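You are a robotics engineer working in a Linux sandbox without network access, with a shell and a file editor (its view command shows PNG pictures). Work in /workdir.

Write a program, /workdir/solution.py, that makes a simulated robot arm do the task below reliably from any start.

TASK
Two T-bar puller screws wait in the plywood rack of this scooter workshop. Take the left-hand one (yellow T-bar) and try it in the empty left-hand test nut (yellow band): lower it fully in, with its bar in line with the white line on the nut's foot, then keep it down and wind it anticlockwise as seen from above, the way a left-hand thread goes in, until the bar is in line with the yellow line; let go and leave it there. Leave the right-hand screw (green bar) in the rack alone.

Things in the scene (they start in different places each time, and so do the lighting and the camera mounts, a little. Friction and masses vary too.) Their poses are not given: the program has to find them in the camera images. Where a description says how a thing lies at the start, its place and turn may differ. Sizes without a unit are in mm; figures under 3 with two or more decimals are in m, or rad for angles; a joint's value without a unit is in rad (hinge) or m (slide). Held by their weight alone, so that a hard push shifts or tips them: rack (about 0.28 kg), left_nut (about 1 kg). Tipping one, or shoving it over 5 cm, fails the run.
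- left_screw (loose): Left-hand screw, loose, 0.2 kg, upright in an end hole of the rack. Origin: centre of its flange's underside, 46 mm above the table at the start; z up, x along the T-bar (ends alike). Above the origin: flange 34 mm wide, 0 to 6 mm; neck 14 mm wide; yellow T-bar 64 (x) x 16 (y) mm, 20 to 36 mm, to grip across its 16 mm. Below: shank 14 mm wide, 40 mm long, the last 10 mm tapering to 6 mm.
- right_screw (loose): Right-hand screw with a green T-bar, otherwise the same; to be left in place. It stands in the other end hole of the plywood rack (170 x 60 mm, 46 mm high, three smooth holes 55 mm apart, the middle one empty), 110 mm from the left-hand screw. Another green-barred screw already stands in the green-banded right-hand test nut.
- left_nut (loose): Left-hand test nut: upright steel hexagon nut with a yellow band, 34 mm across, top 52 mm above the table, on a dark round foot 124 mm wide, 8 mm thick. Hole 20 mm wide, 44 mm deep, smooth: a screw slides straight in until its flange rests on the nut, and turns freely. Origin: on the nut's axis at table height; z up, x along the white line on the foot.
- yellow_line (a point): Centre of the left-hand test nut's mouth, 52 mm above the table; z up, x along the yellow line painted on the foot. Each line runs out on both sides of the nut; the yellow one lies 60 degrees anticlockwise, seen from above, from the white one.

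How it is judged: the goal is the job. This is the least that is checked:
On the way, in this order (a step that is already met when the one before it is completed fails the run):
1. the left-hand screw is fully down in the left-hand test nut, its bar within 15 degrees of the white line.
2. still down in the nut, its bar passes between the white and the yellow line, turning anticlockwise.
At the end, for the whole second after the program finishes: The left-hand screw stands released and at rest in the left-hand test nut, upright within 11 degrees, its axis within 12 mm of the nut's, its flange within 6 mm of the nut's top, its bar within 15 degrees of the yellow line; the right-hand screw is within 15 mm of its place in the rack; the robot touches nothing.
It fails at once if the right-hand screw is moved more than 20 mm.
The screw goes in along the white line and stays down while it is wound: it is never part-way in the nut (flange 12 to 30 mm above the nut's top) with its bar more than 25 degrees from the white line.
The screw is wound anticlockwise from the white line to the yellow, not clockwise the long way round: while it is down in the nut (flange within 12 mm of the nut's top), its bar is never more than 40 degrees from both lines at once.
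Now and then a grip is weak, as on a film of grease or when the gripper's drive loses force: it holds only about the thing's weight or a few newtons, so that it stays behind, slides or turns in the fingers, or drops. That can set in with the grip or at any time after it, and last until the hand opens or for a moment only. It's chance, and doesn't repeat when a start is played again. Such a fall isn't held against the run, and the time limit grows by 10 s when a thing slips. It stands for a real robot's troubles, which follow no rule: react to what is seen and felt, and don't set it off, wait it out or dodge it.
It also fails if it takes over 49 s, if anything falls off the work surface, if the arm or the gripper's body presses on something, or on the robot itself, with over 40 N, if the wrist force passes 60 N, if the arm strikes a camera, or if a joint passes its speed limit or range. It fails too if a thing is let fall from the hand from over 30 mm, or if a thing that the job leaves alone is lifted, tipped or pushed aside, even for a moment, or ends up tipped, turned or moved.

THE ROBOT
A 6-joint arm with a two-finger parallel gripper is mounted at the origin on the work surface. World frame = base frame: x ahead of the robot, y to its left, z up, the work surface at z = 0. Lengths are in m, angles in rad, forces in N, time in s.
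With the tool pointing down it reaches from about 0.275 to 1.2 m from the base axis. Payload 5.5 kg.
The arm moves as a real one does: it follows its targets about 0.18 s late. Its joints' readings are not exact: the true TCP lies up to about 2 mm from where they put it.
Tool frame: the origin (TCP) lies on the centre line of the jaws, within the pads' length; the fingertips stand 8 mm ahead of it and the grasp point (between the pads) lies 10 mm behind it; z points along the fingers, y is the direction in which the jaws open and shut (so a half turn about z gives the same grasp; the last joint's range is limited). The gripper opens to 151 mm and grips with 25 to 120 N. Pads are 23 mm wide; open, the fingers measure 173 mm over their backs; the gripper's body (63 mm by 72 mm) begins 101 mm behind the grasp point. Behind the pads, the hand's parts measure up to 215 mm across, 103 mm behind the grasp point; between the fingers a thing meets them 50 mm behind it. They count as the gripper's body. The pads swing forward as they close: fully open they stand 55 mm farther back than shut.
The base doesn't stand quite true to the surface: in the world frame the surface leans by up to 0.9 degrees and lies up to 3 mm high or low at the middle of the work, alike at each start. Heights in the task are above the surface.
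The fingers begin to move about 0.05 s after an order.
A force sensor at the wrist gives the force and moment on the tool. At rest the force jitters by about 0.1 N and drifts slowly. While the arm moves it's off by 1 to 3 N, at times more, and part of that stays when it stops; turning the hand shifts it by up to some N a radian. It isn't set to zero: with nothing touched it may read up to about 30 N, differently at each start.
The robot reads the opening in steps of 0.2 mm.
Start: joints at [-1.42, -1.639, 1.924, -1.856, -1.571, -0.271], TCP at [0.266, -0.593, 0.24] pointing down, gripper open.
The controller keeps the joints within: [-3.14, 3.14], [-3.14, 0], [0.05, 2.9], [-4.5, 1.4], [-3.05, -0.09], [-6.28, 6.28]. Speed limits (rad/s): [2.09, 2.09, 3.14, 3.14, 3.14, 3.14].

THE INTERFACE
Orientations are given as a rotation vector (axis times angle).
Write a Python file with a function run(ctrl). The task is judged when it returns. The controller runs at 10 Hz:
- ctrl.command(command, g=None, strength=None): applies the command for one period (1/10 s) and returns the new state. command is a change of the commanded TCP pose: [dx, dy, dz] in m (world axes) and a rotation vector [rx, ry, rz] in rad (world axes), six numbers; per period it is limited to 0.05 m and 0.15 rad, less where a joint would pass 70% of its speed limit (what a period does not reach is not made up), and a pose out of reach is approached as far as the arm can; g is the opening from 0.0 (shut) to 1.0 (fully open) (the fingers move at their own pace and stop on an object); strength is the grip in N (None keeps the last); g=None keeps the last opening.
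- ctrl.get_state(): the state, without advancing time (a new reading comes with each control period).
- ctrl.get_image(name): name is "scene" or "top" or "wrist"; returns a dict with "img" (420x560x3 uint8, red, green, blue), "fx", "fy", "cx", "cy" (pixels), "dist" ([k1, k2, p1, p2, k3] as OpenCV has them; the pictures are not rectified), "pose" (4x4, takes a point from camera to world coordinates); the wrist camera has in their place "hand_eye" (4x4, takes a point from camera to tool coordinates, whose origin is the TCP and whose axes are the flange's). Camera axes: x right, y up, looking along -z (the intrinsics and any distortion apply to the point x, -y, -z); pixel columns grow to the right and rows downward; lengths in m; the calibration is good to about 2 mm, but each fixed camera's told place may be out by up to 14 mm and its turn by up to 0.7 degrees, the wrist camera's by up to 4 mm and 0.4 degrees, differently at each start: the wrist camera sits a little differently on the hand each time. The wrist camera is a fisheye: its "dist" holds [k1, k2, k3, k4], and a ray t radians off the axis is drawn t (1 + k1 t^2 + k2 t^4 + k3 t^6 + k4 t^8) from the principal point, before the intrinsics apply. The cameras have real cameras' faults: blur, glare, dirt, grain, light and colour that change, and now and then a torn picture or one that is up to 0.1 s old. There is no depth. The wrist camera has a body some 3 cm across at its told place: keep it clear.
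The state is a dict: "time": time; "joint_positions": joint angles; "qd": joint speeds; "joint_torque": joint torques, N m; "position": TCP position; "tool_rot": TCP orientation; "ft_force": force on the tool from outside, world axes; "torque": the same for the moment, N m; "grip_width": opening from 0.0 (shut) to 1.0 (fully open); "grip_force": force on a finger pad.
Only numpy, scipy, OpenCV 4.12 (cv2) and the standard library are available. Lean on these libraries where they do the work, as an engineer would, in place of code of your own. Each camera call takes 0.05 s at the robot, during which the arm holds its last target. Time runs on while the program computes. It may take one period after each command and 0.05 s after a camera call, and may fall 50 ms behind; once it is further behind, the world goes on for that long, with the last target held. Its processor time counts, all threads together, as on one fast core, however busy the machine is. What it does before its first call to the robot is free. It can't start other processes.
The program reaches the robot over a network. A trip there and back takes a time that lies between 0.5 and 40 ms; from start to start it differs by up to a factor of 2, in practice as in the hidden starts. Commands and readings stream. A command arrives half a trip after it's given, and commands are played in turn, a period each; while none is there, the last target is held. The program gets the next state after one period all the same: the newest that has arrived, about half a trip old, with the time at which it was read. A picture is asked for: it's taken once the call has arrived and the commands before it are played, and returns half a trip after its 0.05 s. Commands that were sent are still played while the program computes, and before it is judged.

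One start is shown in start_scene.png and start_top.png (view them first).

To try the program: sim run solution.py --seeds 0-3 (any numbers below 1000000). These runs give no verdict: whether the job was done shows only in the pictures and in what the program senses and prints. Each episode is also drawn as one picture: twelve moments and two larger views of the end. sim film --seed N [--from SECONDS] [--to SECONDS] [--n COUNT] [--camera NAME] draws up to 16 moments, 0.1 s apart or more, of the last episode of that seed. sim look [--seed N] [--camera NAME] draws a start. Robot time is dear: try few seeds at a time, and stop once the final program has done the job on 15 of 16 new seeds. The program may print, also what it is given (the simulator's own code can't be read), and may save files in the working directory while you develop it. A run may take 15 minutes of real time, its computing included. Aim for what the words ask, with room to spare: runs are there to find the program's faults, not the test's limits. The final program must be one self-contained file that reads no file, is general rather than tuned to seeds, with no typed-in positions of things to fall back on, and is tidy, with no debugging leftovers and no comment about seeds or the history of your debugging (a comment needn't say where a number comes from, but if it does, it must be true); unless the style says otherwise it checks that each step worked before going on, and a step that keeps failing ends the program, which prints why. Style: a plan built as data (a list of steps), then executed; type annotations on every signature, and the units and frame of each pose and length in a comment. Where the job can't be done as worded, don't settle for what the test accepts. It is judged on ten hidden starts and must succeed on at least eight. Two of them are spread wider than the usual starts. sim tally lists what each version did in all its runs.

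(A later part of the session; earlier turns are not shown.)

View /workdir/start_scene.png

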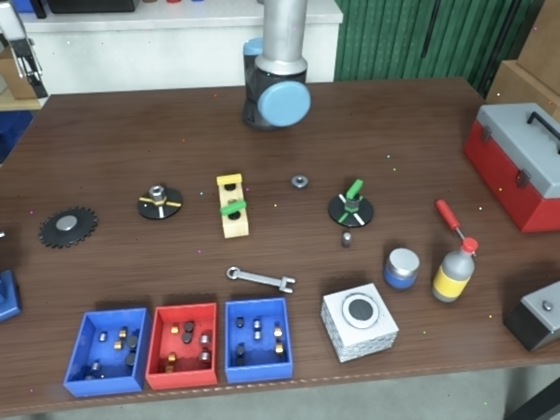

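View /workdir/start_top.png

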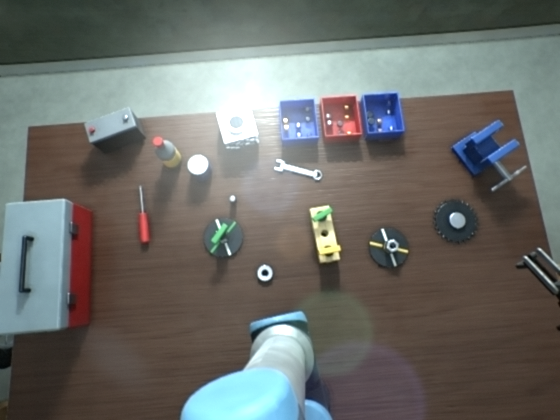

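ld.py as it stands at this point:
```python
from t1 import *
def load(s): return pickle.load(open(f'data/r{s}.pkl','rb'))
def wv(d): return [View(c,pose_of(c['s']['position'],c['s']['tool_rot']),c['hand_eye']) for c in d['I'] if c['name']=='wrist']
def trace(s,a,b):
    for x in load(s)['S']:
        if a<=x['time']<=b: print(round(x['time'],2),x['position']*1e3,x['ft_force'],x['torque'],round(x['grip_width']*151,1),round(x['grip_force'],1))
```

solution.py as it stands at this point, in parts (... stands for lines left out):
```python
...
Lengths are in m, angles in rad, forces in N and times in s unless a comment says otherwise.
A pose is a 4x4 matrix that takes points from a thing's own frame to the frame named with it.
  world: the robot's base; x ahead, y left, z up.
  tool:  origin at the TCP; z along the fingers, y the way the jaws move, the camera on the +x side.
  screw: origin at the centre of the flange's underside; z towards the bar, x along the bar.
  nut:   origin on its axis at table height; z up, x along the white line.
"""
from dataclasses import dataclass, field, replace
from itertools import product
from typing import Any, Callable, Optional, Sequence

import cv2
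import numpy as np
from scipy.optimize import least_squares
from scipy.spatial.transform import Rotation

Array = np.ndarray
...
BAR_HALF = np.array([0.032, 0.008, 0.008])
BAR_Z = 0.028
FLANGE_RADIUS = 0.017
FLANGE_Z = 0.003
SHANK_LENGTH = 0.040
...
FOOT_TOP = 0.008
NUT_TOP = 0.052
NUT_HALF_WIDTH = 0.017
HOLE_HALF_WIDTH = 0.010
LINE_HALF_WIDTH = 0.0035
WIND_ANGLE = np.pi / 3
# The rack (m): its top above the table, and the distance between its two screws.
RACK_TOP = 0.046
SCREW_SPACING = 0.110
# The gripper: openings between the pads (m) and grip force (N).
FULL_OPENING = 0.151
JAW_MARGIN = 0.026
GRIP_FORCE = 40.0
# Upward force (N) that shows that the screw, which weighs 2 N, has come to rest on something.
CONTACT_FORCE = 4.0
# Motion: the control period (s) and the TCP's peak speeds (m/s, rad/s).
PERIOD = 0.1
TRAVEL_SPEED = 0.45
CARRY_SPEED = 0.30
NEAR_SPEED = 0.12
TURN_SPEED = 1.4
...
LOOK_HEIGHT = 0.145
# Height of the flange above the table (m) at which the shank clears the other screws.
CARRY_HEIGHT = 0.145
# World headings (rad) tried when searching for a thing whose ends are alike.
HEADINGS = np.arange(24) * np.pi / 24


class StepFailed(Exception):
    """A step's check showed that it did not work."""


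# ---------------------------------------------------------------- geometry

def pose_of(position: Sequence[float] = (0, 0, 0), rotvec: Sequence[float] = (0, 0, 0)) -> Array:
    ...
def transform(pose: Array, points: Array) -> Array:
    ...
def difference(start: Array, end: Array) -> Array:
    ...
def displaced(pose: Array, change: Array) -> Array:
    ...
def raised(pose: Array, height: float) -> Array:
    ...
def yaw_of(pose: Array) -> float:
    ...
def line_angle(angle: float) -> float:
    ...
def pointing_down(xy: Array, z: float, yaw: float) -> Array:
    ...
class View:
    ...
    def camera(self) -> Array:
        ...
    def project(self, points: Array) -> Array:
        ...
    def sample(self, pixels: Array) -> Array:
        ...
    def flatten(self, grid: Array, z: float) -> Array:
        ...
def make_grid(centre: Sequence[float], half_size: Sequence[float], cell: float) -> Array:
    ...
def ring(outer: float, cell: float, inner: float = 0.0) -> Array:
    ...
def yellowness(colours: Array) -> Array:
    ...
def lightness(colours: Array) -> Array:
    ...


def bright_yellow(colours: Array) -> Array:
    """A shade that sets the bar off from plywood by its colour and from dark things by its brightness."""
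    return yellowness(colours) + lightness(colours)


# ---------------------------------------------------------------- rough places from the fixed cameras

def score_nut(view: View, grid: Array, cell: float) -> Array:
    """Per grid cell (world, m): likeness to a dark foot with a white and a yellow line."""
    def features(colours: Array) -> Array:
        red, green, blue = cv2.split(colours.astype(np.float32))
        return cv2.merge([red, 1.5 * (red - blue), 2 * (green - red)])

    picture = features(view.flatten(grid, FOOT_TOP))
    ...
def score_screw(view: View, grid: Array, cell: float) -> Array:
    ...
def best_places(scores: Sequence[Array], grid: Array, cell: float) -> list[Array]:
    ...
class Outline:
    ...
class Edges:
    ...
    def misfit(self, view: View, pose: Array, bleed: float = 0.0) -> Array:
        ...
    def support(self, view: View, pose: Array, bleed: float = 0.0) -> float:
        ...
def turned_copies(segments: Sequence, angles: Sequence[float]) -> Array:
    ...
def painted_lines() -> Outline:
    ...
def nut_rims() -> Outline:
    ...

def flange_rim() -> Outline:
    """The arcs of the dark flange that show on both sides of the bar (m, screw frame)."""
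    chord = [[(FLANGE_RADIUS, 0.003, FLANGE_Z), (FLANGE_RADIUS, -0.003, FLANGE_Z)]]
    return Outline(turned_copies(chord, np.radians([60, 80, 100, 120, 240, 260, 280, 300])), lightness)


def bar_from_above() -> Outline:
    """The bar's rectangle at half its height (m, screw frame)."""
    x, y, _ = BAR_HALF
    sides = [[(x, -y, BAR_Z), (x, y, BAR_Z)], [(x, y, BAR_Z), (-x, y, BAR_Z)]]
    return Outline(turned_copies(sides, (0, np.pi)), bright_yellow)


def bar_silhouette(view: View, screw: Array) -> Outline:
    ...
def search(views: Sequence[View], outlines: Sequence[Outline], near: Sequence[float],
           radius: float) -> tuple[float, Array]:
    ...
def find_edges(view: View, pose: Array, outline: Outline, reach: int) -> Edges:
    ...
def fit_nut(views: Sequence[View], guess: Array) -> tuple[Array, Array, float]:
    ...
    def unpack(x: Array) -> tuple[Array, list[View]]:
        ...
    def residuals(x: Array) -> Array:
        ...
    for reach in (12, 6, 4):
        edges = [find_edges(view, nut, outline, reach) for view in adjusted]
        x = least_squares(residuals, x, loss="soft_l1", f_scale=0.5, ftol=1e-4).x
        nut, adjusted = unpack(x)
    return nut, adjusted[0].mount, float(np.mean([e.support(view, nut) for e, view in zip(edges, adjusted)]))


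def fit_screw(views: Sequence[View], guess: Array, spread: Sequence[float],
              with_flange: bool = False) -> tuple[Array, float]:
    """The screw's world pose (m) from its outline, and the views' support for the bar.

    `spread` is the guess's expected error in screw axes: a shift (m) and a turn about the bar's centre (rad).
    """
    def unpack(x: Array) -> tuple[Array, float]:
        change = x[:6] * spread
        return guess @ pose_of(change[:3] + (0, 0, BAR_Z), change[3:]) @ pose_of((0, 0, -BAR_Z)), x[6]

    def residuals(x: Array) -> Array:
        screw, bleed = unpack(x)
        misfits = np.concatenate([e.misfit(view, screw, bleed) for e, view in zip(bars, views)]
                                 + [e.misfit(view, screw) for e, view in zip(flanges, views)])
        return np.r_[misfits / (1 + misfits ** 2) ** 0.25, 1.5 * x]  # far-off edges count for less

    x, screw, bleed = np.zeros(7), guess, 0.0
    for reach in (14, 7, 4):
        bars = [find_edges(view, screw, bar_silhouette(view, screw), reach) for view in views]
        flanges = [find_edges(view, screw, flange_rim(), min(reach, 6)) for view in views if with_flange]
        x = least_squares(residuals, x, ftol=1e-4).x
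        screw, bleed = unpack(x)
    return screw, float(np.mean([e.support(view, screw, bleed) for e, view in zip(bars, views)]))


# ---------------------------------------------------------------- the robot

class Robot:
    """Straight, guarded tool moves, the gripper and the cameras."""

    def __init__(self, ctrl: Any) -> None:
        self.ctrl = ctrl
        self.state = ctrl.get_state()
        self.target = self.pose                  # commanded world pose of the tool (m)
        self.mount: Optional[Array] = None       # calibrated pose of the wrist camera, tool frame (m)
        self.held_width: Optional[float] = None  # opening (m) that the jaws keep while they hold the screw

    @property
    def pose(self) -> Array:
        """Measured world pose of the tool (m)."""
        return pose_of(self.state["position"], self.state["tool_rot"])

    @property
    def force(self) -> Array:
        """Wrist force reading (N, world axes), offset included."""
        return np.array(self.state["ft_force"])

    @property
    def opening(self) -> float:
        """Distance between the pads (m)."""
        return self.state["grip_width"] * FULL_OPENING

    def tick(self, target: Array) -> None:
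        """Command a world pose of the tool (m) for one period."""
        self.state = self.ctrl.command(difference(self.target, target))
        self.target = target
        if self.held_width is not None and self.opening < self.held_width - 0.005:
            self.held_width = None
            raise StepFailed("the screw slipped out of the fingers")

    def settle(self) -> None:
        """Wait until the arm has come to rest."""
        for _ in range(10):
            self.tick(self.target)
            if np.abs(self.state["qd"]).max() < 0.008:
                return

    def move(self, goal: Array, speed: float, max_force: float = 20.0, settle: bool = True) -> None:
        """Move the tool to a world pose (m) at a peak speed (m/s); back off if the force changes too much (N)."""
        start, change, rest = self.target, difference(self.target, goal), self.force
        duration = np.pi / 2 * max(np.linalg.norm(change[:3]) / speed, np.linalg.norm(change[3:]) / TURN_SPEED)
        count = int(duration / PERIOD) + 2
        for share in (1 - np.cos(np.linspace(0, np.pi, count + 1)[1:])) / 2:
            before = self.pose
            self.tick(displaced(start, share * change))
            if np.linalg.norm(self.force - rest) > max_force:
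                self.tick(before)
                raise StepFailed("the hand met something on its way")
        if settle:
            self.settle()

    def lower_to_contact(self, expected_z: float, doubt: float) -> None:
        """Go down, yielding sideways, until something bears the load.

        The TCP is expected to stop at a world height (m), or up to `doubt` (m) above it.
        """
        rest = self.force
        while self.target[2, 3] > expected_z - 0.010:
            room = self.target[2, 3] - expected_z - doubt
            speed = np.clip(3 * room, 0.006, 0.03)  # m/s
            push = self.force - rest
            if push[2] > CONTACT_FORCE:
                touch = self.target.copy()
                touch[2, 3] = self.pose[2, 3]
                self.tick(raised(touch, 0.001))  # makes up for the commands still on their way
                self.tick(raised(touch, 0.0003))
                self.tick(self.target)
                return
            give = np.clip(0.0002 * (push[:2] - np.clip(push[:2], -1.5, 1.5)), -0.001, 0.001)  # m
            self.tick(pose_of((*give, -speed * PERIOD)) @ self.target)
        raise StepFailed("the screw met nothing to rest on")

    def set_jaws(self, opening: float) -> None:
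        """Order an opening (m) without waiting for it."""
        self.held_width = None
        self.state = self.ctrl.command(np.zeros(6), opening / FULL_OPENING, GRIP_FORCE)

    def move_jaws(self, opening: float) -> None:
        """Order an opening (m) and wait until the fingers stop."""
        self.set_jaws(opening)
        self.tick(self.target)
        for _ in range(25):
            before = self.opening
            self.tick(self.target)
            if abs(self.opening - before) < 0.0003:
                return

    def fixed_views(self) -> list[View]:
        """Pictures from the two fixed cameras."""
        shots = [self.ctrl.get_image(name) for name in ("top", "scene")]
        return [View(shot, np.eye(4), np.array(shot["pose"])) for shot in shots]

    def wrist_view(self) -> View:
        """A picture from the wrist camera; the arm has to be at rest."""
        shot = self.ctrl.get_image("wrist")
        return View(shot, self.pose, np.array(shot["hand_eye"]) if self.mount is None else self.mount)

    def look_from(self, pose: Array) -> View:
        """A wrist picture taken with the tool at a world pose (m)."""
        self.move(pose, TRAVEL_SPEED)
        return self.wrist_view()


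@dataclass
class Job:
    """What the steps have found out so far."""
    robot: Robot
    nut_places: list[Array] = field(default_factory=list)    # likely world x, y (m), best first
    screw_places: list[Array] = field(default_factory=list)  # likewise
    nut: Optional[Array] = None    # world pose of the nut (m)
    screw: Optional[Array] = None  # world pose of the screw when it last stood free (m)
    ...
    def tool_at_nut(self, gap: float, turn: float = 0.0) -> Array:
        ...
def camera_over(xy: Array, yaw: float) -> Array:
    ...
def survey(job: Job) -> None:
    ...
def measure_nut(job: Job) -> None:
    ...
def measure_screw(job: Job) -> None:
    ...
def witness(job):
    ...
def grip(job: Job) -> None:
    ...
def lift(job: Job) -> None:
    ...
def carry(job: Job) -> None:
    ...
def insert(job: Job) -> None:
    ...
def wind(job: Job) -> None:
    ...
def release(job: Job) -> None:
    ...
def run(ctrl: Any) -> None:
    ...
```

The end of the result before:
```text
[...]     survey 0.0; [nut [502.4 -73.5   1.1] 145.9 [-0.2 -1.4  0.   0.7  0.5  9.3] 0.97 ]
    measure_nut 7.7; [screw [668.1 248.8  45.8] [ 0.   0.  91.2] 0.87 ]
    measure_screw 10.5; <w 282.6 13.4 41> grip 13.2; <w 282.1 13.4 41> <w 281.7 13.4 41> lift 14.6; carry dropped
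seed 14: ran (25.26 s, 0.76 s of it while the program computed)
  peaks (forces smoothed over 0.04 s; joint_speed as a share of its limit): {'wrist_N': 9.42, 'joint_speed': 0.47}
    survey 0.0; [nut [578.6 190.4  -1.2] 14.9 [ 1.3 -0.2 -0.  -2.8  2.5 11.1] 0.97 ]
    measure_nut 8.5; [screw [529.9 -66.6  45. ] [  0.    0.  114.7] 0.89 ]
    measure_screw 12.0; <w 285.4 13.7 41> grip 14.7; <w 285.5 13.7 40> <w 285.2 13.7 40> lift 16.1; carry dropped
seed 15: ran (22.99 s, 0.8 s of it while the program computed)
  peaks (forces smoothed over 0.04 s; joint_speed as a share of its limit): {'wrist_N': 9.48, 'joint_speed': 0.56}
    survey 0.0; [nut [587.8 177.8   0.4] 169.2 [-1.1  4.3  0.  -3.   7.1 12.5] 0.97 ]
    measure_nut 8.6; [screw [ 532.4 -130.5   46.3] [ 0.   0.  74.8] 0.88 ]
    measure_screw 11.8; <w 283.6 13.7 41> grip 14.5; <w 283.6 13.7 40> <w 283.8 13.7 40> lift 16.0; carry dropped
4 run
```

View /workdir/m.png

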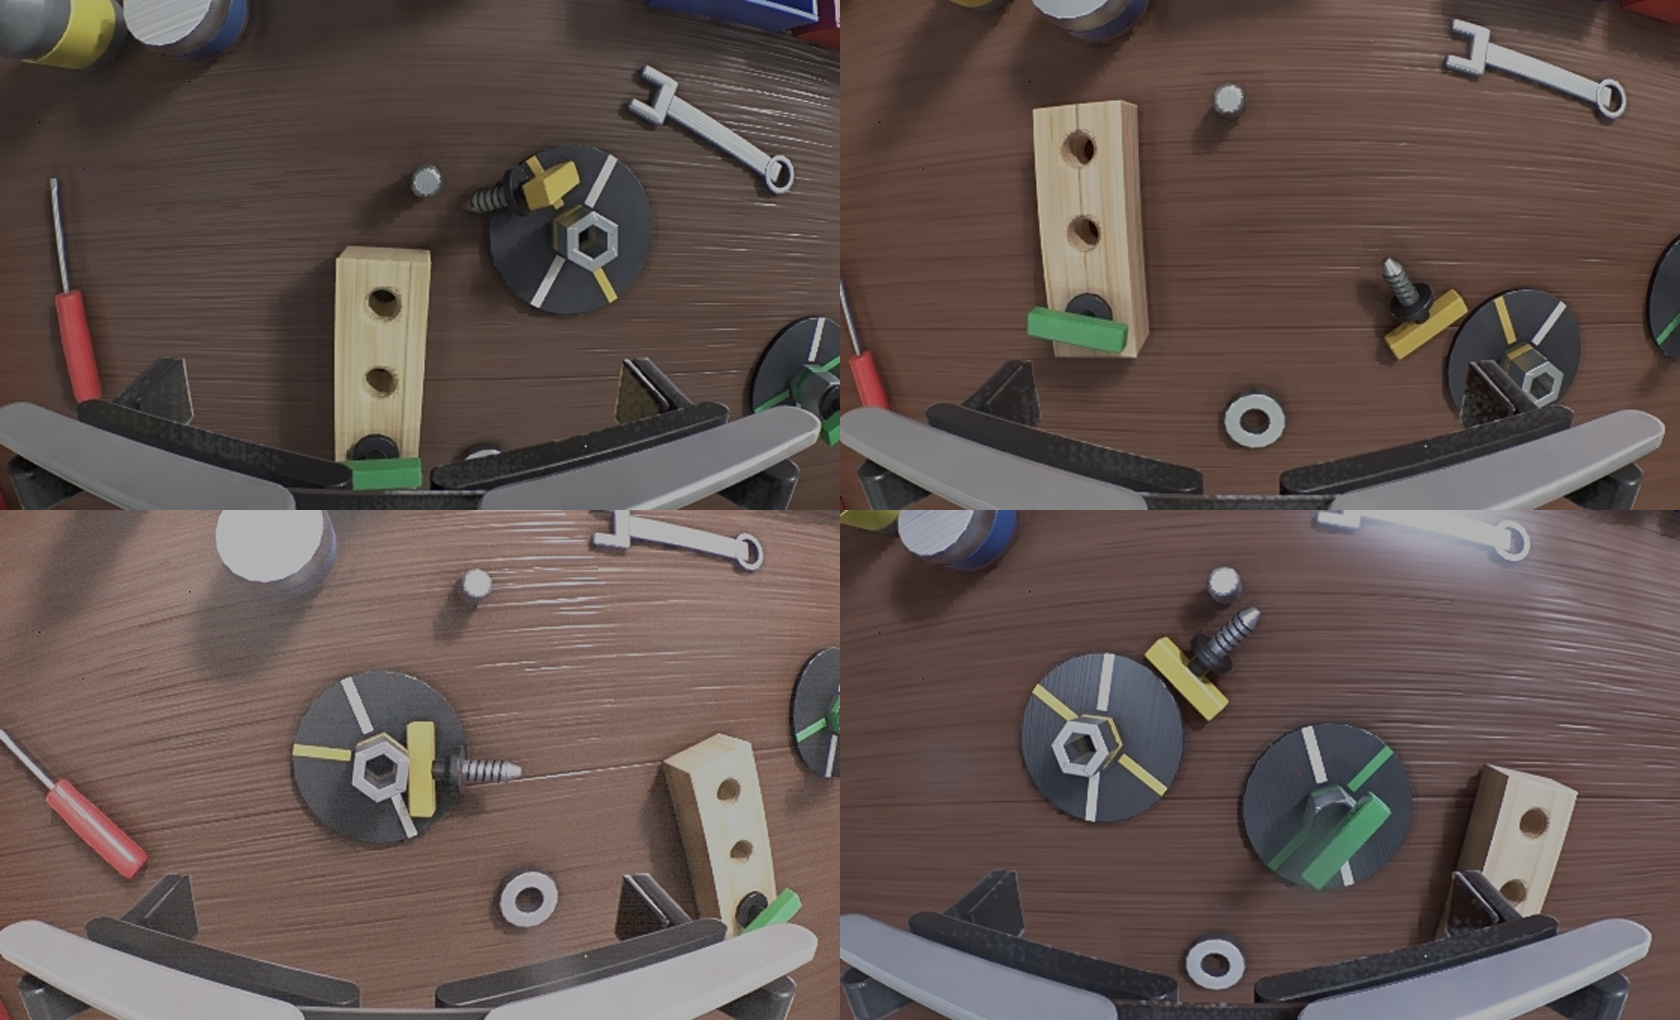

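```bash
cd /workdir; python3 - <<'E'
s=open('part1.py').read()
a=s.index('from dataclasses'); b=s.index('class StepFailed')
s=s[:a]+'''from collections import Counter
from dataclasses import dataclass, field, replace
from itertools import product
from typing import Any, Callable, Optional, Sequence

import cv2
import numpy as np
from scipy.optimize import least_squares
from scipy.spatial.transform import Rotation

Array = np.ndarray

# The screw (m, screw frame); BAR_Z and FLANGE_Z are at half the part's height.
BAR_HALF = np.array([0.032, 0.008, 0.008])
BAR_Z = 0.028
FLANGE_RADIUS = 0.017
FLANGE_Z = 0.003
SHANK_RADIUS = 0.007
SHANK_LENGTH = 0.040
TIP_RADIUS = 0.003
TAPER_LENGTH = 0.010
# A fallen screw rests on its bar and its flange's rim, rolled this far (rad) about the bar.
LYING_ROLL = np.radians(106.7)
# The nut (m and rad, nut frame).
FOOT_TOP = 0.008
NUT_TOP = 0.052
NUT_HALF_WIDTH = 0.017
HOLE_HALF_WIDTH = 0.010
LINE_HALF_WIDTH = 0.0035
WIND_ANGLE = np.pi / 3
# The rack (m): its top above the table, and the distance between its two screws.
RACK_TOP = 0.046
SCREW_SPACING = 0.110

# The gripper: widest opening (m), opening beyond the width to be gripped (m), grip force (N).
FULL_OPENING = 0.151
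JAW_MARGIN = 0.024
GRIP_FORCE = 40.0
# The fingers flex as the screw slides along them: changes of the opening (m) that show a slide and a loss.
SLIDE_CHANGE = 0.0006
LOSS_CHANGE = 0.006
# Upward force (N) that shows that the screw, which weighs 2 N, has come to rest on something.
CONTACT_FORCE = 4.0

# The arm: Denavit-Hartenberg d (m), a (m) and alpha (rad) up to the TCP, fitted to its own readings.
LINKS = ((0.181, 0, np.pi / 2), (0, -0.613, 0), (0, -0.571, 0),
         (0.174, 0, np.pi / 2), (0.120, 0, -np.pi / 2), (0.39176, 0, 0))
# Lowest and highest joint angles (rad) and joint speeds (rad/s) to use, inside the controller's limits.
JOINT_RANGE = np.array([(-3.0, -3.0, 0.2, -4.4, -2.9, -6.1), (3.0, -0.1, 2.75, 1.3, -0.25, 6.1)])
JOINT_SPEEDS = 0.6 * np.array([2.09, 2.09, 3.14, 3.14, 3.14, 3.14])
# The control period (s) and the tool's peak speeds (m/s; rad/s for turning).
PERIOD = 0.1
TRAVEL_SPEED = 0.50
CARRY_SPEED = 0.30
NEAR_SPEED = 0.10
TURN_SPEED = 1.4

# World heights (m): of the TCP for looking, and of the flange when the shank is to clear the other screws.
LOOK_HEIGHT = 0.145
CARRY_HEIGHT = 0.155
# World headings (rad) tried when searching for a thing whose ends are alike.
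HEADINGS = np.arange(24) * np.pi / 24
MAX_TRIES = 3


'''+s[b:]
s=s.replace('''

# ---------------------------------------------------------------- rough places''','''

def steeliness(colours: Array) -> Array:
    """Log brightness in blue, of which steel has more than the brown table or a dark foot."""
    return 0.3 * np.log(colours[..., 2] + 75)


# ---------------------------------------------------------------- rough places''')
s=s.replace('''def bar_from_above() -> Outline:''','''def shank_sides(screw: Array) -> Outline:
    """The outline (m, screw frame) from above of the shank of a screw lying at a world pose (m)."""
    side = np.array([(SHANK_RADIUS, 0, -0.010), (SHANK_RADIUS, 0, TAPER_LENGTH - SHANK_LENGTH),
                     (TIP_RADIUS, 0, -SHANK_LENGTH)]) * (np.sign(screw[2, 1]), 1, 1)
    chains = (side, side[::-1] * (-1, 1, 1))
    return Outline(np.array([pair for chain in chains for pair in zip(chain, chain[1:])]), steeliness)


def bar_from_above(shade: Callable[[Array], Array]) -> Outline:''').replace("(0, np.pi)), bright_yellow)","(0, np.pi)), shade)")
a=s.index('def fit_screw')
s=s[:a]+'''def fit_screw(views: Sequence[View], guess: Array, spread: Sequence[float],
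              part: Optional[Outline] = None) -> tuple[Array, float]:
    """The screw's world pose (m) from the outlines of its bar and a further part, and the views' support.

    `spread` is the guess's expected error in screw axes: a shift (m) and a turn about the bar's centre (rad).
    """
    def unpack(x: Array) -> Array:
        change = x[:6] * spread
        return guess @ pose_of(change[:3] + (0, 0, BAR_Z), change[3:]) @ pose_of((0, 0, -BAR_Z))

    def residuals(x: Array) -> Array:
        screw = unpack(x)
        misfits = np.concatenate([edges.misfit(view, screw, bleeds * x[6]) for view, edges, bleeds in seen])
        return np.r_[misfits / (1 + misfits ** 2) ** 0.25, 1.5 * x]  # far-off edges count for less

    x, screw = np.zeros(7), guess  # the last unknown is how far (pixels) the bar's colour bleeds outwards
    for reach in (14, 7, 4):
        seen = [(view, find_edges(view, screw, bar_silhouette(view, screw), reach), True) for view in views]
        seen += [(view, find_edges(view, screw, part, min(reach, 6)), False) for view in views if part]
        x = least_squares(residuals, x, ftol=1e-4).x
        screw = unpack(x)
    return screw, float(np.mean([edges.support(view, screw, bleeds * x[6]) for view, edges, bleeds in seen]))
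'''
open('part1.py','w').write(s)
E
cat > part2.py <<'E'


# ---------------------------------------------------------------- the robot

def link_frames(joints: Array) -> Array:
    """World poses (m) of the six joints, each turning about its z axis, and of the tool."""
    frames = [np.diag([-1.0, -1.0, 1.0, 1.0])]
    for angle, (d, a, alpha) in zip(joints - (0, 0, 0, 0, 0, np.pi / 2), LINKS):
        c, s, ca, sa = np.cos(angle), np.sin(angle), np.cos(alpha), np.sin(alpha)
        link = [[c, -s * ca, s * sa, a * c], [s, c * ca, -c * sa, a * s], [0, sa, ca, d], [0, 0, 0, 1]]
        frames.append(frames[-1] @ link)
    return np.array(frames)


def joint_path(joints: Array, goals: Sequence[Array]) -> Optional[Array]:
    """Joint angles (rad) at even steps along straight moves to world tool poses (m); None if out of reach."""
    min_wrist_radius = 0.24  # m from the base axis; keeps the wrist off the base and the upper arm
    path, frames = [joints], link_frames(joints)
    for goal in goals:
        start, change = frames[-1], difference(frames[-1], goal)
        for share in np.linspace(0, 1, 11)[1:]:
            wanted = displaced(start, share * change)
            for _ in range(2):
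                axes, origins = frames[:-1, :3, 2], frames[:-1, :3, 3]
                jacobian = np.hstack([np.cross(axes, frames[-1, :3, 3] - origins), axes]).T
                joints = joints + np.linalg.lstsq(jacobian, difference(frames[-1], wanted), rcond=None)[0]
                frames = link_frames(joints)
            if (np.any(joints != np.clip(joints, *JOINT_RANGE))
                    or np.linalg.norm(frames[4, :2, 3]) < min_wrist_radius
                    or np.linalg.norm(frames[-1, :3, 3] - wanted[:3, 3]) > 0.005):
                return None
            path.append(joints)
    return np.array(path)


class Robot:
    """Straight, guarded tool moves, the gripper and the cameras."""

    def __init__(self, ctrl: Any) -> None:
        self.ctrl = ctrl
        self.state = ctrl.get_state()
        self.target = self.pose                  # commanded world pose of the tool (m)
        self.mount: Optional[Array] = None       # calibrated pose of the wrist camera, tool frame (m)
        self.held_width: Optional[float] = None  # opening (m) when the screw was gripped; None if not held

    @property
    def pose(self) -> Array:
        """Measured world pose of the tool (m)."""
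        return pose_of(self.state["position"], self.state["tool_rot"])

    @property
    def joints(self) -> Array:
        """Measured joint angles (rad)."""
        return np.array(self.state["joint_positions"])

    @property
    def force(self) -> Array:
        """Wrist force reading (N, world axes), its offset included."""
        return np.array(self.state["ft_force"])

    @property
    def opening(self) -> float:
        """Distance between the pads (m)."""
        return self.state["grip_width"] * FULL_OPENING

    @property
    def holding(self) -> bool:
        """Whether the screw is in the fingers."""
        return self.held_width is not None

    @property
    def slipping(self) -> bool:
        """Whether the grip has slackened or the screw has slid in it."""
        return self.holding and abs(self.opening - self.held_width) > SLIDE_CHANGE

    def tick(self, target: Array) -> None:
        """Command a world pose of the tool (m) for one period, and notice if the screw is lost."""
        self.state = self.ctrl.command(difference(self.target, target))
        self.target = target
        if self.holding and self.opening < self.held_width - LOSS_CHANGE:
            self.held_width = None
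            raise StepFailed("the screw slipped out of the fingers")

    def settle(self) -> None:
        """Wait until the arm has come to rest."""
        for _ in range(10):
            self.tick(self.target)
            if np.abs(self.state["qd"]).max() < 0.008:
                return

    def move(self, goal: Array, speed: float, max_force: float = 20.0, settle: bool = True) -> None:
        """Move the tool to a world pose (m) at a peak speed (m/s); back off if the force changes too much (N)."""
        path = joint_path(self.joints, [goal])
        if path is None:
            raise StepFailed("the move is out of the arm's reach")
        start, change, rest = self.target, difference(self.target, goal), self.force
        time_at_peak = max(np.linalg.norm(change[:3]) / speed, np.linalg.norm(change[3:]) / TURN_SPEED,
                           (len(path) - 1) * (np.abs(np.diff(path, axis=0)) / JOINT_SPEEDS).max())
        count = int(np.pi / 2 * time_at_peak / PERIOD) + 2
        shares = (1 - np.cos(np.linspace(0, np.pi, count + 1))) / 2
        for index in range(1, count + 1):
            self.tick(displaced(start, shares[index] * change))
            if np.linalg.norm(self.force - rest) > max_force:
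                for share in shares[:index][::-1][:4]:
                    self.tick(displaced(start, share * change))
                raise StepFailed("the hand met something on its way")
        if settle:
            self.settle()

    def lower_to_contact(self, slow_z: float, lowest_z: float) -> bool:
        """Go down, yielding sideways, and tell whether something took the load.

        The TCP creeps below the world height `slow_z` and stops at `lowest_z` (m).
        """
        rest = self.force
        while self.target[2, 3] > lowest_z:
            push = self.force - rest
            if push[2] > CONTACT_FORCE:
                touch = raised(self.target, self.pose[2, 3] - self.target[2, 3])
                # Heights above the touch (m); the first makes up for the commands still on their way.
                for relief in (0.001, 0.0003, 0.0003):
                    self.tick(raised(touch, relief))
                return True
            speed = np.clip(3 * (self.target[2, 3] - slow_z), 0.006, 0.03)  # m/s
            give = np.clip(0.0002 * (push[:2] - np.clip(push[:2], -1.5, 1.5)), -0.001, 0.001)  # m, world x, y
            self.tick(pose_of((*give, -speed * PERIOD)) @ self.target)
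        return False

    def set_jaws(self, opening: float) -> None:
        """Order an opening (m) without waiting for it."""
        self.held_width = None
        self.state = self.ctrl.command(np.zeros(6), min(opening / FULL_OPENING, 1.0), GRIP_FORCE)

    def move_jaws(self, opening: float) -> None:
        """Order an opening (m) and wait until the fingers stop."""
        self.set_jaws(opening)
        self.tick(self.target)
        for _ in range(25):
            before = self.opening
            self.tick(self.target)
            if abs(self.opening - before) < 0.0003:
                return

    def fixed_views(self) -> list[View]:
        """Pictures from the two fixed cameras."""
        shots = [self.ctrl.get_image(name) for name in ("top", "scene")]
        return [View(shot, np.eye(4), np.array(shot["pose"])) for shot in shots]

    def look_from(self, pose: Array) -> View:
        """A wrist picture taken with the tool at rest at a world pose (m)."""
        self.move(pose, TRAVEL_SPEED)
        shot = self.ctrl.get_image("wrist")
        return View(shot, self.pose, np.array(shot["hand_eye"]) if self.mount is None else self.mount)


# ---------------------------------------------------------------- what the steps share

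@dataclass(frozen=True)
class Lead:
    """Where to look for a thing with the wrist camera."""
    xy: Array   # m, world
    yaw: float  # world heading of the hand (rad); glare depends on it


@dataclass(frozen=True)
class Grasp:
    """A way to hold the screw and to bring it to the nut."""
    tool: Array     # pose of the tool in the screw frame (m)
    width: float    # m between the pads
    heading: float  # world heading (rad) of the screw's x axis going in: one end of the white line


@dataclass
class Job:
    """What the steps have found out so far."""
    robot: Robot
    nut_leads: list[Lead] = field(default_factory=list)
    screw_leads: list[Lead] = field(default_factory=list)
    screw_views: list[View] = field(default_factory=list)
    nut: Optional[Array] = None       # world pose of the nut (m)
    sighting: Optional[Array] = None  # rough world pose of the screw (m), as if it stood upright
    screw: Optional[Array] = None     # world pose of the screw when it was last measured (m)
    grasp: Optional[Grasp] = None
    disturbed: bool = False           # the screw may no longer be in the rack
    seated: bool = False              # the screw has been fully down in the nut along the white line


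def screw_in_nut(job: Job) -> bool:
    """Whether the screw stood in the nut when it was last measured."""
    return bool(np.linalg.norm(job.screw[:3, 3] - transform(job.nut, np.array([0, 0, NUT_TOP]))) < 0.008)


def screw_outside_nut(job: Job) -> bool:
    """Whether the screw has yet to be brought to the nut."""
    return not screw_in_nut(job)


def screw_not_seated(job: Job) -> bool:
    """Whether the screw has yet to go fully down along the white line."""
    return not job.seated


def turn_to_go(job: Job, screw: Array) -> float:
    """Anticlockwise angle (rad) from the bar of a screw at a world pose (m) to the yellow line."""
    return line_angle(yaw_of(job.nut) + WIND_ANGLE - yaw_of(screw))


def job_done(job: Job) -> bool:
    """Whether the screw has been seated and then seen standing free along the yellow line."""
    return job.seated and screw_in_nut(job) and abs(turn_to_go(job, job.screw)) < np.radians(6)


def tool_at_nut(nut: Array, grasp: Grasp, gap: float, turn: float = 0.0) -> Array:
    """World tool pose (m) with the flange a gap (m) above the nut and the bar a turn (rad) past the white line."""
    mouth = transform(nut, np.array([0, 0, NUT_TOP]))
    return raised(pose_of(mouth, (0, 0, grasp.heading + turn)), gap) @ grasp.tool


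def camera_over(xy: Array, yaw: float) -> Array:
    """World tool pose (m) for looking straight down on a world x, y (m) with the hand at a heading (rad)."""
    camera_offset = 0.08  # m along the tool's x axis
    return pointing_down(xy, LOOK_HEIGHT, yaw) @ pose_of((-camera_offset, 0, 0))


def lift_height(screw: Array) -> float:
    """How far (m) to raise a screw from a world pose (m) before carrying it."""
    return CARRY_HEIGHT + BAR_Z - transform(screw, np.array([0, 0, BAR_Z]))[2]


def holds(screw: Array) -> list[tuple[Array, float]]:
    """Tool poses (m, screw frame) and widths (m) at which a screw at a world pose (m) can be gripped."""
    if screw[2, 2] > 0.5:
        # Standing: across the bar from above, the fingertips 8 mm over the flange.
        tools, width = [pose_of((0, 0, 0.022), (np.pi, 0, 0))], 2 * BAR_HALF[1]
    else:
        # Lying: across the bar's ends, the hand leaning over the head so that it can stand the screw up.
        lean, tcp_above_bar = np.radians(45), 0.007  # rad; m, which keeps the pads' corners off the table
        bar = transform(screw, np.array([0, 0, BAR_Z]))
        above = pointing_down(bar[:2], bar[2] + tcp_above_bar, np.arctan2(screw[1, 2], screw[0, 2]))
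        tools, width = [np.linalg.inv(screw) @ above @ pose_of(rotvec=(0, -lean, 0))], 2 * BAR_HALF[0]
    return [(tool @ pose_of(rotvec=(0, 0, turn)), width) for tool in tools for turn in (0, np.pi)]


def choose_grasp(job: Job) -> Grasp:
    """The grasp with which the arm can do the rest of the job, with the least joint travel."""
    options = []
    for (tool, width), end in product(holds(job.screw), (0, np.pi)):
        grasp = Grasp(tool, width, yaw_of(job.nut) + end)
        pick = job.screw @ tool
        path = joint_path(job.robot.joints, [pick, raised(pick, lift_height(job.screw)),
                                             tool_at_nut(job.nut, grasp, 0),
                                             tool_at_nut(job.nut, grasp, 0, WIND_ANGLE)])
        if path is not None:
            options.append((np.abs(np.diff(path, axis=0)).sum(), grasp))
    if not options:
        raise StepFailed("the screw lies where the arm cannot grip it and stand it in the nut")
    return min(options, key=itemgetter(0))[1]


# ---------------------------------------------------------------- the steps

def survey(job: Job) -> None:
    """Find the nut and the screw roughly in the fixed cameras."""
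    cell = 0.003  # m
    grid = make_grid((0.575, 0), (0.325, 0.6), cell)  # the table in front of the robot (m, world)
    views = job.robot.fixed_views()
    best, other = best_places([score_nut(view, grid, cell) for view in views], grid, cell)
    job.nut_leads = [Lead(best, 0.0), Lead(best, 0.7), Lead(other, 0.0)]
    best, other = best_places([score_screw(view, grid, cell) for view in views], grid, cell)
    job.screw_leads = [Lead(best, 1.3), Lead(best, -0.7), Lead(other, 0.0)]


def measure_nut(job: Job) -> None:
    """Measure the nut from three sides, which also calibrates the wrist camera's mount."""
    robot, lead = job.robot, job.nut_leads.pop(0)
    swing = np.copysign(1.3, yaw_of(robot.target) - lead.yaw)  # rad, the nearer side first
    views = [robot.look_from(pose) for pose in (pointing_down(lead.xy, LOOK_HEIGHT, lead.yaw + swing),
                                                camera_over(lead.xy, lead.yaw),
                                                pointing_down(lead.xy, LOOK_HEIGHT, lead.yaw - swing))]
    _, guess = search(views, [painted_lines(), nut_rims()], (*lead.xy, 0), 0.05)
    nut, mount, support = fit_nut(views, guess)
    if support < 0.7:
        raise StepFailed(f"only {support:.0%} of the nut's edges were seen")
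    job.nut, robot.mount = nut, mount


def spot_screw(job: Job) -> None:
    """Find the screw in the wrist camera: in the rack or, after a slip, wherever it came to rest."""
    if not job.screw_leads:
        raise StepFailed("there is no place left to look for the screw")
    robot, lead, table_z = job.robot, job.screw_leads.pop(0), job.nut[2, 3]
    views = [robot.look_from(pose) for pose in (camera_over(lead.xy, lead.yaw),
                                                pointing_down(lead.xy, LOOK_HEIGHT, lead.yaw))]
    if job.disturbed:
        # Heights of the bar's centre above the table (m): lying, and standing in the rack or the nut.
        bar_heights = (0.013, BAR_Z + (RACK_TOP + NUT_TOP) / 2)
        matches = [search(views, [bar_from_above(yellowness)], (*lead.xy, table_z + height - BAR_Z), 0.16)
                   for height in bar_heights]
    else:
        matches = [search(views, [bar_from_above(bright_yellow), flange_rim()],
                          (*lead.xy, table_z + RACK_TOP), 0.045)]
    job.sighting, job.screw_views = max(matches, key=itemgetter(0))[1], views


def measure_screw(job: Job) -> None:
    """Measure the screw that was spotted, standing or lying, and check that it is the yellow one."""
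    robot, yaw = job.robot, yaw_of(job.robot.target)
    bar = job.sighting @ pose_of((0, 0, BAR_Z))  # world pose of the bar's centre (m)
    if bar[2, 3] > RACK_TOP:
        yaw += line_angle(yaw_of(bar) - yaw)
        views = job.screw_views + [robot.look_from(pointing_down(bar[:2, 3], bar[2, 3] + 0.05, yaw))]
        on_plywood = np.linalg.norm(bar[:2, 3] - job.nut[:2, 3]) > 0.03  # only there does the flange stand out
        fits = [fit_screw(views, job.sighting, (0.01, 0.01, 0.003, 0, 0, 0.2), flange_rim() if on_plywood else None)]
    else:
        # Views from both ends of the bar show how high the shank points. It may lie on either side.
        views = [robot.look_from(camera_over(bar[:2, 3] + along * bar[:2, 0], yaw)) for along in (-0.06, 0.06)]
        guesses = [bar @ pose_of(rotvec=(roll, 0, 0)) @ pose_of((0, 0, -BAR_Z)) for roll in (LYING_ROLL, -LYING_ROLL)]
        fits = [fit_screw(views, guess, (0.01, 0.01, 0.01, 0.05, 0.2, 0.02), shank_sides(guess)) for guess in guesses]
    screw, support = max(fits, key=itemgetter(1))
    if support < 0.5:
        raise StepFailed(f"only {support:.0%} of the screw's edges were seen")
    spine = transform(screw, np.linspace((-0.025, 0, BAR_Z), (0.025, 0, BAR_Z), 20))[None]  # m, world
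    red, green, _ = np.mean([view.sample(view.project(spine)) for view in views], axis=(0, 1, 2))
    if red < 0.88 * green:
        raise StepFailed("the screw that was found is the green one")
    job.screw = screw
    job.seated = job.seated and screw_in_nut(job)


def grip(job: Job) -> None:
    """Close the fingers on the bar, and check its width and the grip's force."""
    robot = job.robot
    job.grasp = grasp = choose_grasp(job)
    pick = job.screw @ grasp.tool  # world pose of the tool (m)
    robot.set_jaws(grasp.width + JAW_MARGIN)
    robot.move(raised(pick, 0.12 - pick[2, 3]), CARRY_SPEED, settle=False)
    robot.move(pick, NEAR_SPEED, max_force=8.0)
    robot.move_jaws(0)
    if abs(robot.opening - grasp.width) > 0.006 or robot.state["grip_force"] < GRIP_FORCE / 2:
        raise StepFailed(f"the fingers closed to {robot.opening * 1000:.1f} mm with {robot.state['grip_force']:.0f} N")
    robot.held_width = robot.opening


def lift(job: Job) -> None:
    """Lift the screw a little and then fully; put it back if it slides in the fingers."""
    robot, pick = job.robot, job.screw @ job.grasp.tool
    for height, speed, settle in ((0.012, NEAR_SPEED, True), (lift_height(job.screw), CARRY_SPEED, False)):
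        robot.move(raised(pick, height), speed, settle=settle)
        if robot.slipping:
            robot.move(raised(pick, min(height, SHANK_LENGTH + MAX_SLIDE)), NEAR_SPEED)
            robot.lower_to_contact(pick[2, 3] + MAX_SLIDE, pick[2, 3] + 0.003)
            robot.move_jaws(job.grasp.width + JAW_MARGIN)
            raise StepFailed("the screw slid in the fingers and was put back")


def carry(job: Job) -> None:
    """Bring the screw over the nut, upright and with its bar along the white line."""
    job.robot.move(tool_at_nut(job.nut, job.grasp, CARRY_HEIGHT - NUT_TOP), CARRY_SPEED, settle=False)


def insert(job: Job) -> None:
    """Lower the screw along the white line until its flange is felt to rest on the nut."""
    robot = job.robot
    seat = tool_at_nut(job.nut, job.grasp, 0)  # world pose of the tool with the screw fully in (m)
    start_gap = 0.003 if screw_in_nut(job) else SHANK_LENGTH + MAX_SLIDE + 0.003  # m, flange above the nut
    # If the tip lands on the nut's top, try again to each side of the axis (m, nut frame).
    for aside in ((0, 0), (0.008, 0), (-0.008, 0), (0, 0.008), (0, -0.008)):
        robot.move(pose_of((*(job.nut[:2, :2] @ aside), start_gap)) @ seat, NEAR_SPEED)
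        doubt = MAX_SLIDE if robot.slipping else 0.003  # m by which the flange may touch early
        touched = robot.lower_to_contact(seat[2, 3] + doubt, seat[2, 3] - 0.007)
        gap = robot.target[2, 3] - seat[2, 3]
        if touched and gap < 0.004:
            job.seated = True
            return
        if gap < MAX_SLIDE:
            robot.move_jaws(job.grasp.width + JAW_MARGIN)
            raise StepFailed("the screw is in the hole, but its flange was not felt where it should be")
        robot.move(raised(robot.target, start_gap - gap), NEAR_SPEED, settle=False)
    raise StepFailed("the screw's tip does not enter the nut")


def wind(job: Job) -> None:
    """Turn the seated screw about its own axis to the yellow line."""
    robot = job.robot
    screw = robot.target @ np.linalg.inv(job.grasp.tool)  # world pose (m)
    wound = displaced(screw, np.array([0, 0, 0, 0, 0, turn_to_go(job, screw)]))
    robot.move(wound @ job.grasp.tool, NEAR_SPEED)


def release(job: Job) -> None:
    """Open the fingers and take the hand straight up, clear of everything."""
    robot = job.robot
    if robot.state["grip_force"] > 0.5 or robot.holding:
        robot.move_jaws(robot.opening + JAW_MARGIN)
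    if robot.state["grip_force"] > GRIP_FORCE / 4:
        raise StepFailed("the fingers did not come free")
    robot.move(raised(robot.target, max(0.12 - robot.target[2, 3], 0)), NEAR_SPEED, settle=False)
    robot.move_jaws(FULL_OPENING)


def inspect(job: Job) -> None:
    """See that the screw stands in the nut with its bar along the yellow line."""
    wanted = job.nut @ pose_of((0, 0, NUT_TOP), (0, 0, WIND_ANGLE))  # world pose of the screw (m)
    view = job.robot.look_from(pointing_down(wanted[:2, 3], LOOK_HEIGHT, yaw_of(job.robot.target)))
    screw, support = fit_screw([view], wanted, (0.005, 0.005, 0.001, 0, 0, 0.3))
    if support < 0.5:
        raise StepFailed("the screw was not seen along the yellow line")
    job.screw = screw
    if not job_done(job):
        raise StepFailed("the screw stands off the nut's axis or off the yellow line")


def regroup(job: Job) -> None:
    """After losing the screw or letting it go: take the hand clear and look for it from there."""
    xy, yaw = job.robot.pose[:2, 3], yaw_of(job.robot.target)
    job.screw_leads = [Lead(xy, yaw - np.copysign(turn, yaw)) for turn in (0.0, 1.5, 3.0)]
    job.disturbed = True
    release(job)


# ---------------------------------------------------------------- the plan

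@dataclass(frozen=True)
class Step:
    """One step of the plan. Its action checks its own result and raises StepFailed if that is wrong."""
    name: str
    action: Callable[[Job], None]
    resume_at: str                                   # where to go on if it fails with the hand empty
    recover: Optional[Callable[[Job], None]] = None  # what to do first in that case
    needed: Optional[Callable[[Job], bool]] = None   # the step is skipped where this is false


PLAN = [
    Step("survey", survey, "survey"),
    Step("measure nut", measure_nut, "measure nut"),
    Step("spot screw", spot_screw, "spot screw"),
    Step("measure screw", measure_screw, "spot screw"),
    Step("grip", grip, "spot screw", regroup),
    Step("lift", lift, "spot screw", regroup, needed=screw_outside_nut),
    Step("carry", carry, "spot screw", regroup, needed=screw_outside_nut),
    Step("insert", insert, "spot screw", regroup, needed=screw_not_seated),
    Step("wind", wind, "spot screw", regroup),
    Step("release", release, "release"),
    Step("inspect", inspect, "spot screw", regroup),
]


def execute(plan: Sequence[Step], job: Job) -> None:
    """Run the steps until the job is done. A step that fails with the screw in hand is simply repeated."""
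    names = [step.name for step in plan]
    failures: Counter[str] = Counter()
    index = 0
    while not job_done(job):
        step = plan[index]
        try:
            if step.needed is None or step.needed(job):
                step.action(job)
            index += 1
        except StepFailed as failure:
            print(f"{job.robot.state['time']:.1f} s: '{step.name}' failed: {failure}")
            failures[step.name] += 1
            if failures[step.name] == MAX_TRIES:
                raise StepFailed(f"'{step.name}' failed {MAX_TRIES} times: {failure}") from failure
            if not job.robot.holding:
                if step.recover:
                    step.recover(job)
                index = names.index(step.resume_at)


def run(ctrl: Any) -> None:
    """Do the job, and print how it ended."""
    cv2.setNumThreads(1)
    job = Job(Robot(ctrl))
    try:
        execute(PLAN, job)
    except StepFailed as failure:
        print(f"Stopped: {failure}")
    else:
        print(f"Done: the bar stands {abs(np.degrees(turn_to_go(job, job.screw))):.1f} degrees off the yellow line")
E
python3 - <<'E'
s=open('part1.py').read()
s=s.replace("from typing","from operator import itemgetter\nfrom typing").replace("# Upward force (N)","# How far (m, along the fingers) the screw can slide and still be held.\nMAX_SLIDE = 0.020\n# Upward force (N)").replace("TRAVEL_SPEED = 0.50","TRAVEL_SPEED = 0.48")
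open('part1.py','w').write(s)
E
cat part1.py part2.py > solution.py; cat > t3.py <<'E'
from ld import *
cv2.setNumThreads(1);O=[]
for s in range(912,916):
    V=wv(load(s));N=V[:3];nut,m,q=fit_nut(N,search(N,[painted_lines(),nut_rims()],(*N[0].carrier[:2,3],0),.05)[1])
    S=[replace(v,mount=m) for v in V[-3:-1]];xy=(S[0].carrier[:2,3]+S[1].carrier[:2,3])/2;t=time.process_time()
    M=[search(S,[bar_from_above(yellowness)],(*xy,nut[2,3]+h-BAR_Z),.16) for h in(.013,.077)];print(s,[int(a) for a,b in M],time.process_time()-t)
    bar=M[0][1]@pose_of((0,0,BAR_Z))
    for roll in(LYING_ROLL,-LYING_ROLL):
        g=bar@pose_of(rotvec=(roll,0,0))@pose_of((0,0,-BAR_Z));sw,q=fit_screw(S,g,(.01,.01,.01,.05,.2,.02),shank_sides(g))
        print('  ',transform(sw,np.array([0,0,BAR_Z]))*1e3,nut[2,3]*1e3,Rotation.from_matrix(sw[:3,:3]).as_euler('xyz',degrees=True),q)
        O+=[draw(v,sw,np.concatenate([bar_silhouette(v,sw).segments,shank_sides(sw).segments]),55) for v in S]
cv2.imwrite('m.png',np.vstack([np.hstack(O[k:k+4]) for k in range(0,16,4)]))
E
OPENBLAS_NUM_THREADS=1 python3 t3.py
```

View /workdir/m.png

```text
912 [44, 32] 0.15384724800000005
   [659.65  66.29  13.26] 0.14806010226225222 [114.87  -2.08 117.35] 0.3785439560439561
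   [659.19  66.07   9.83] 0.14806010226225222 [-109.39    1.15  115.31] 0.26186813186813185
913 [53, 35] 0.14520366799999995
   [535.92   9.81   6.62] 1.0376241951462848 [101.69   0.44 123.15] 0.49772227079118847
   [537.17  10.61   8.03] 1.0376241951462848 [-108.71   -0.71  125.7 ] 0.805524132730015
914 [56, 24] 0.14497502699999987
   [569.42 163.57  15.14] -1.3875863822147225 [108.06  -0.69 175.  ] 0.7272527472527472
   [571.07 164.2   21.49] -1.3875863822147225 [-108.24   -1.18  172.09] 0.4493778280542986
915 [52, 34] 0.14434671499999996
   [627.   115.23   1.92] 0.15769103165048384 [103.56  -1.3   41.95] 0.4442657497781721
   [627.94 113.36   6.99] 0.15769103165048384 [-107.43    1.19   41.64] 0.7628801520608244
```

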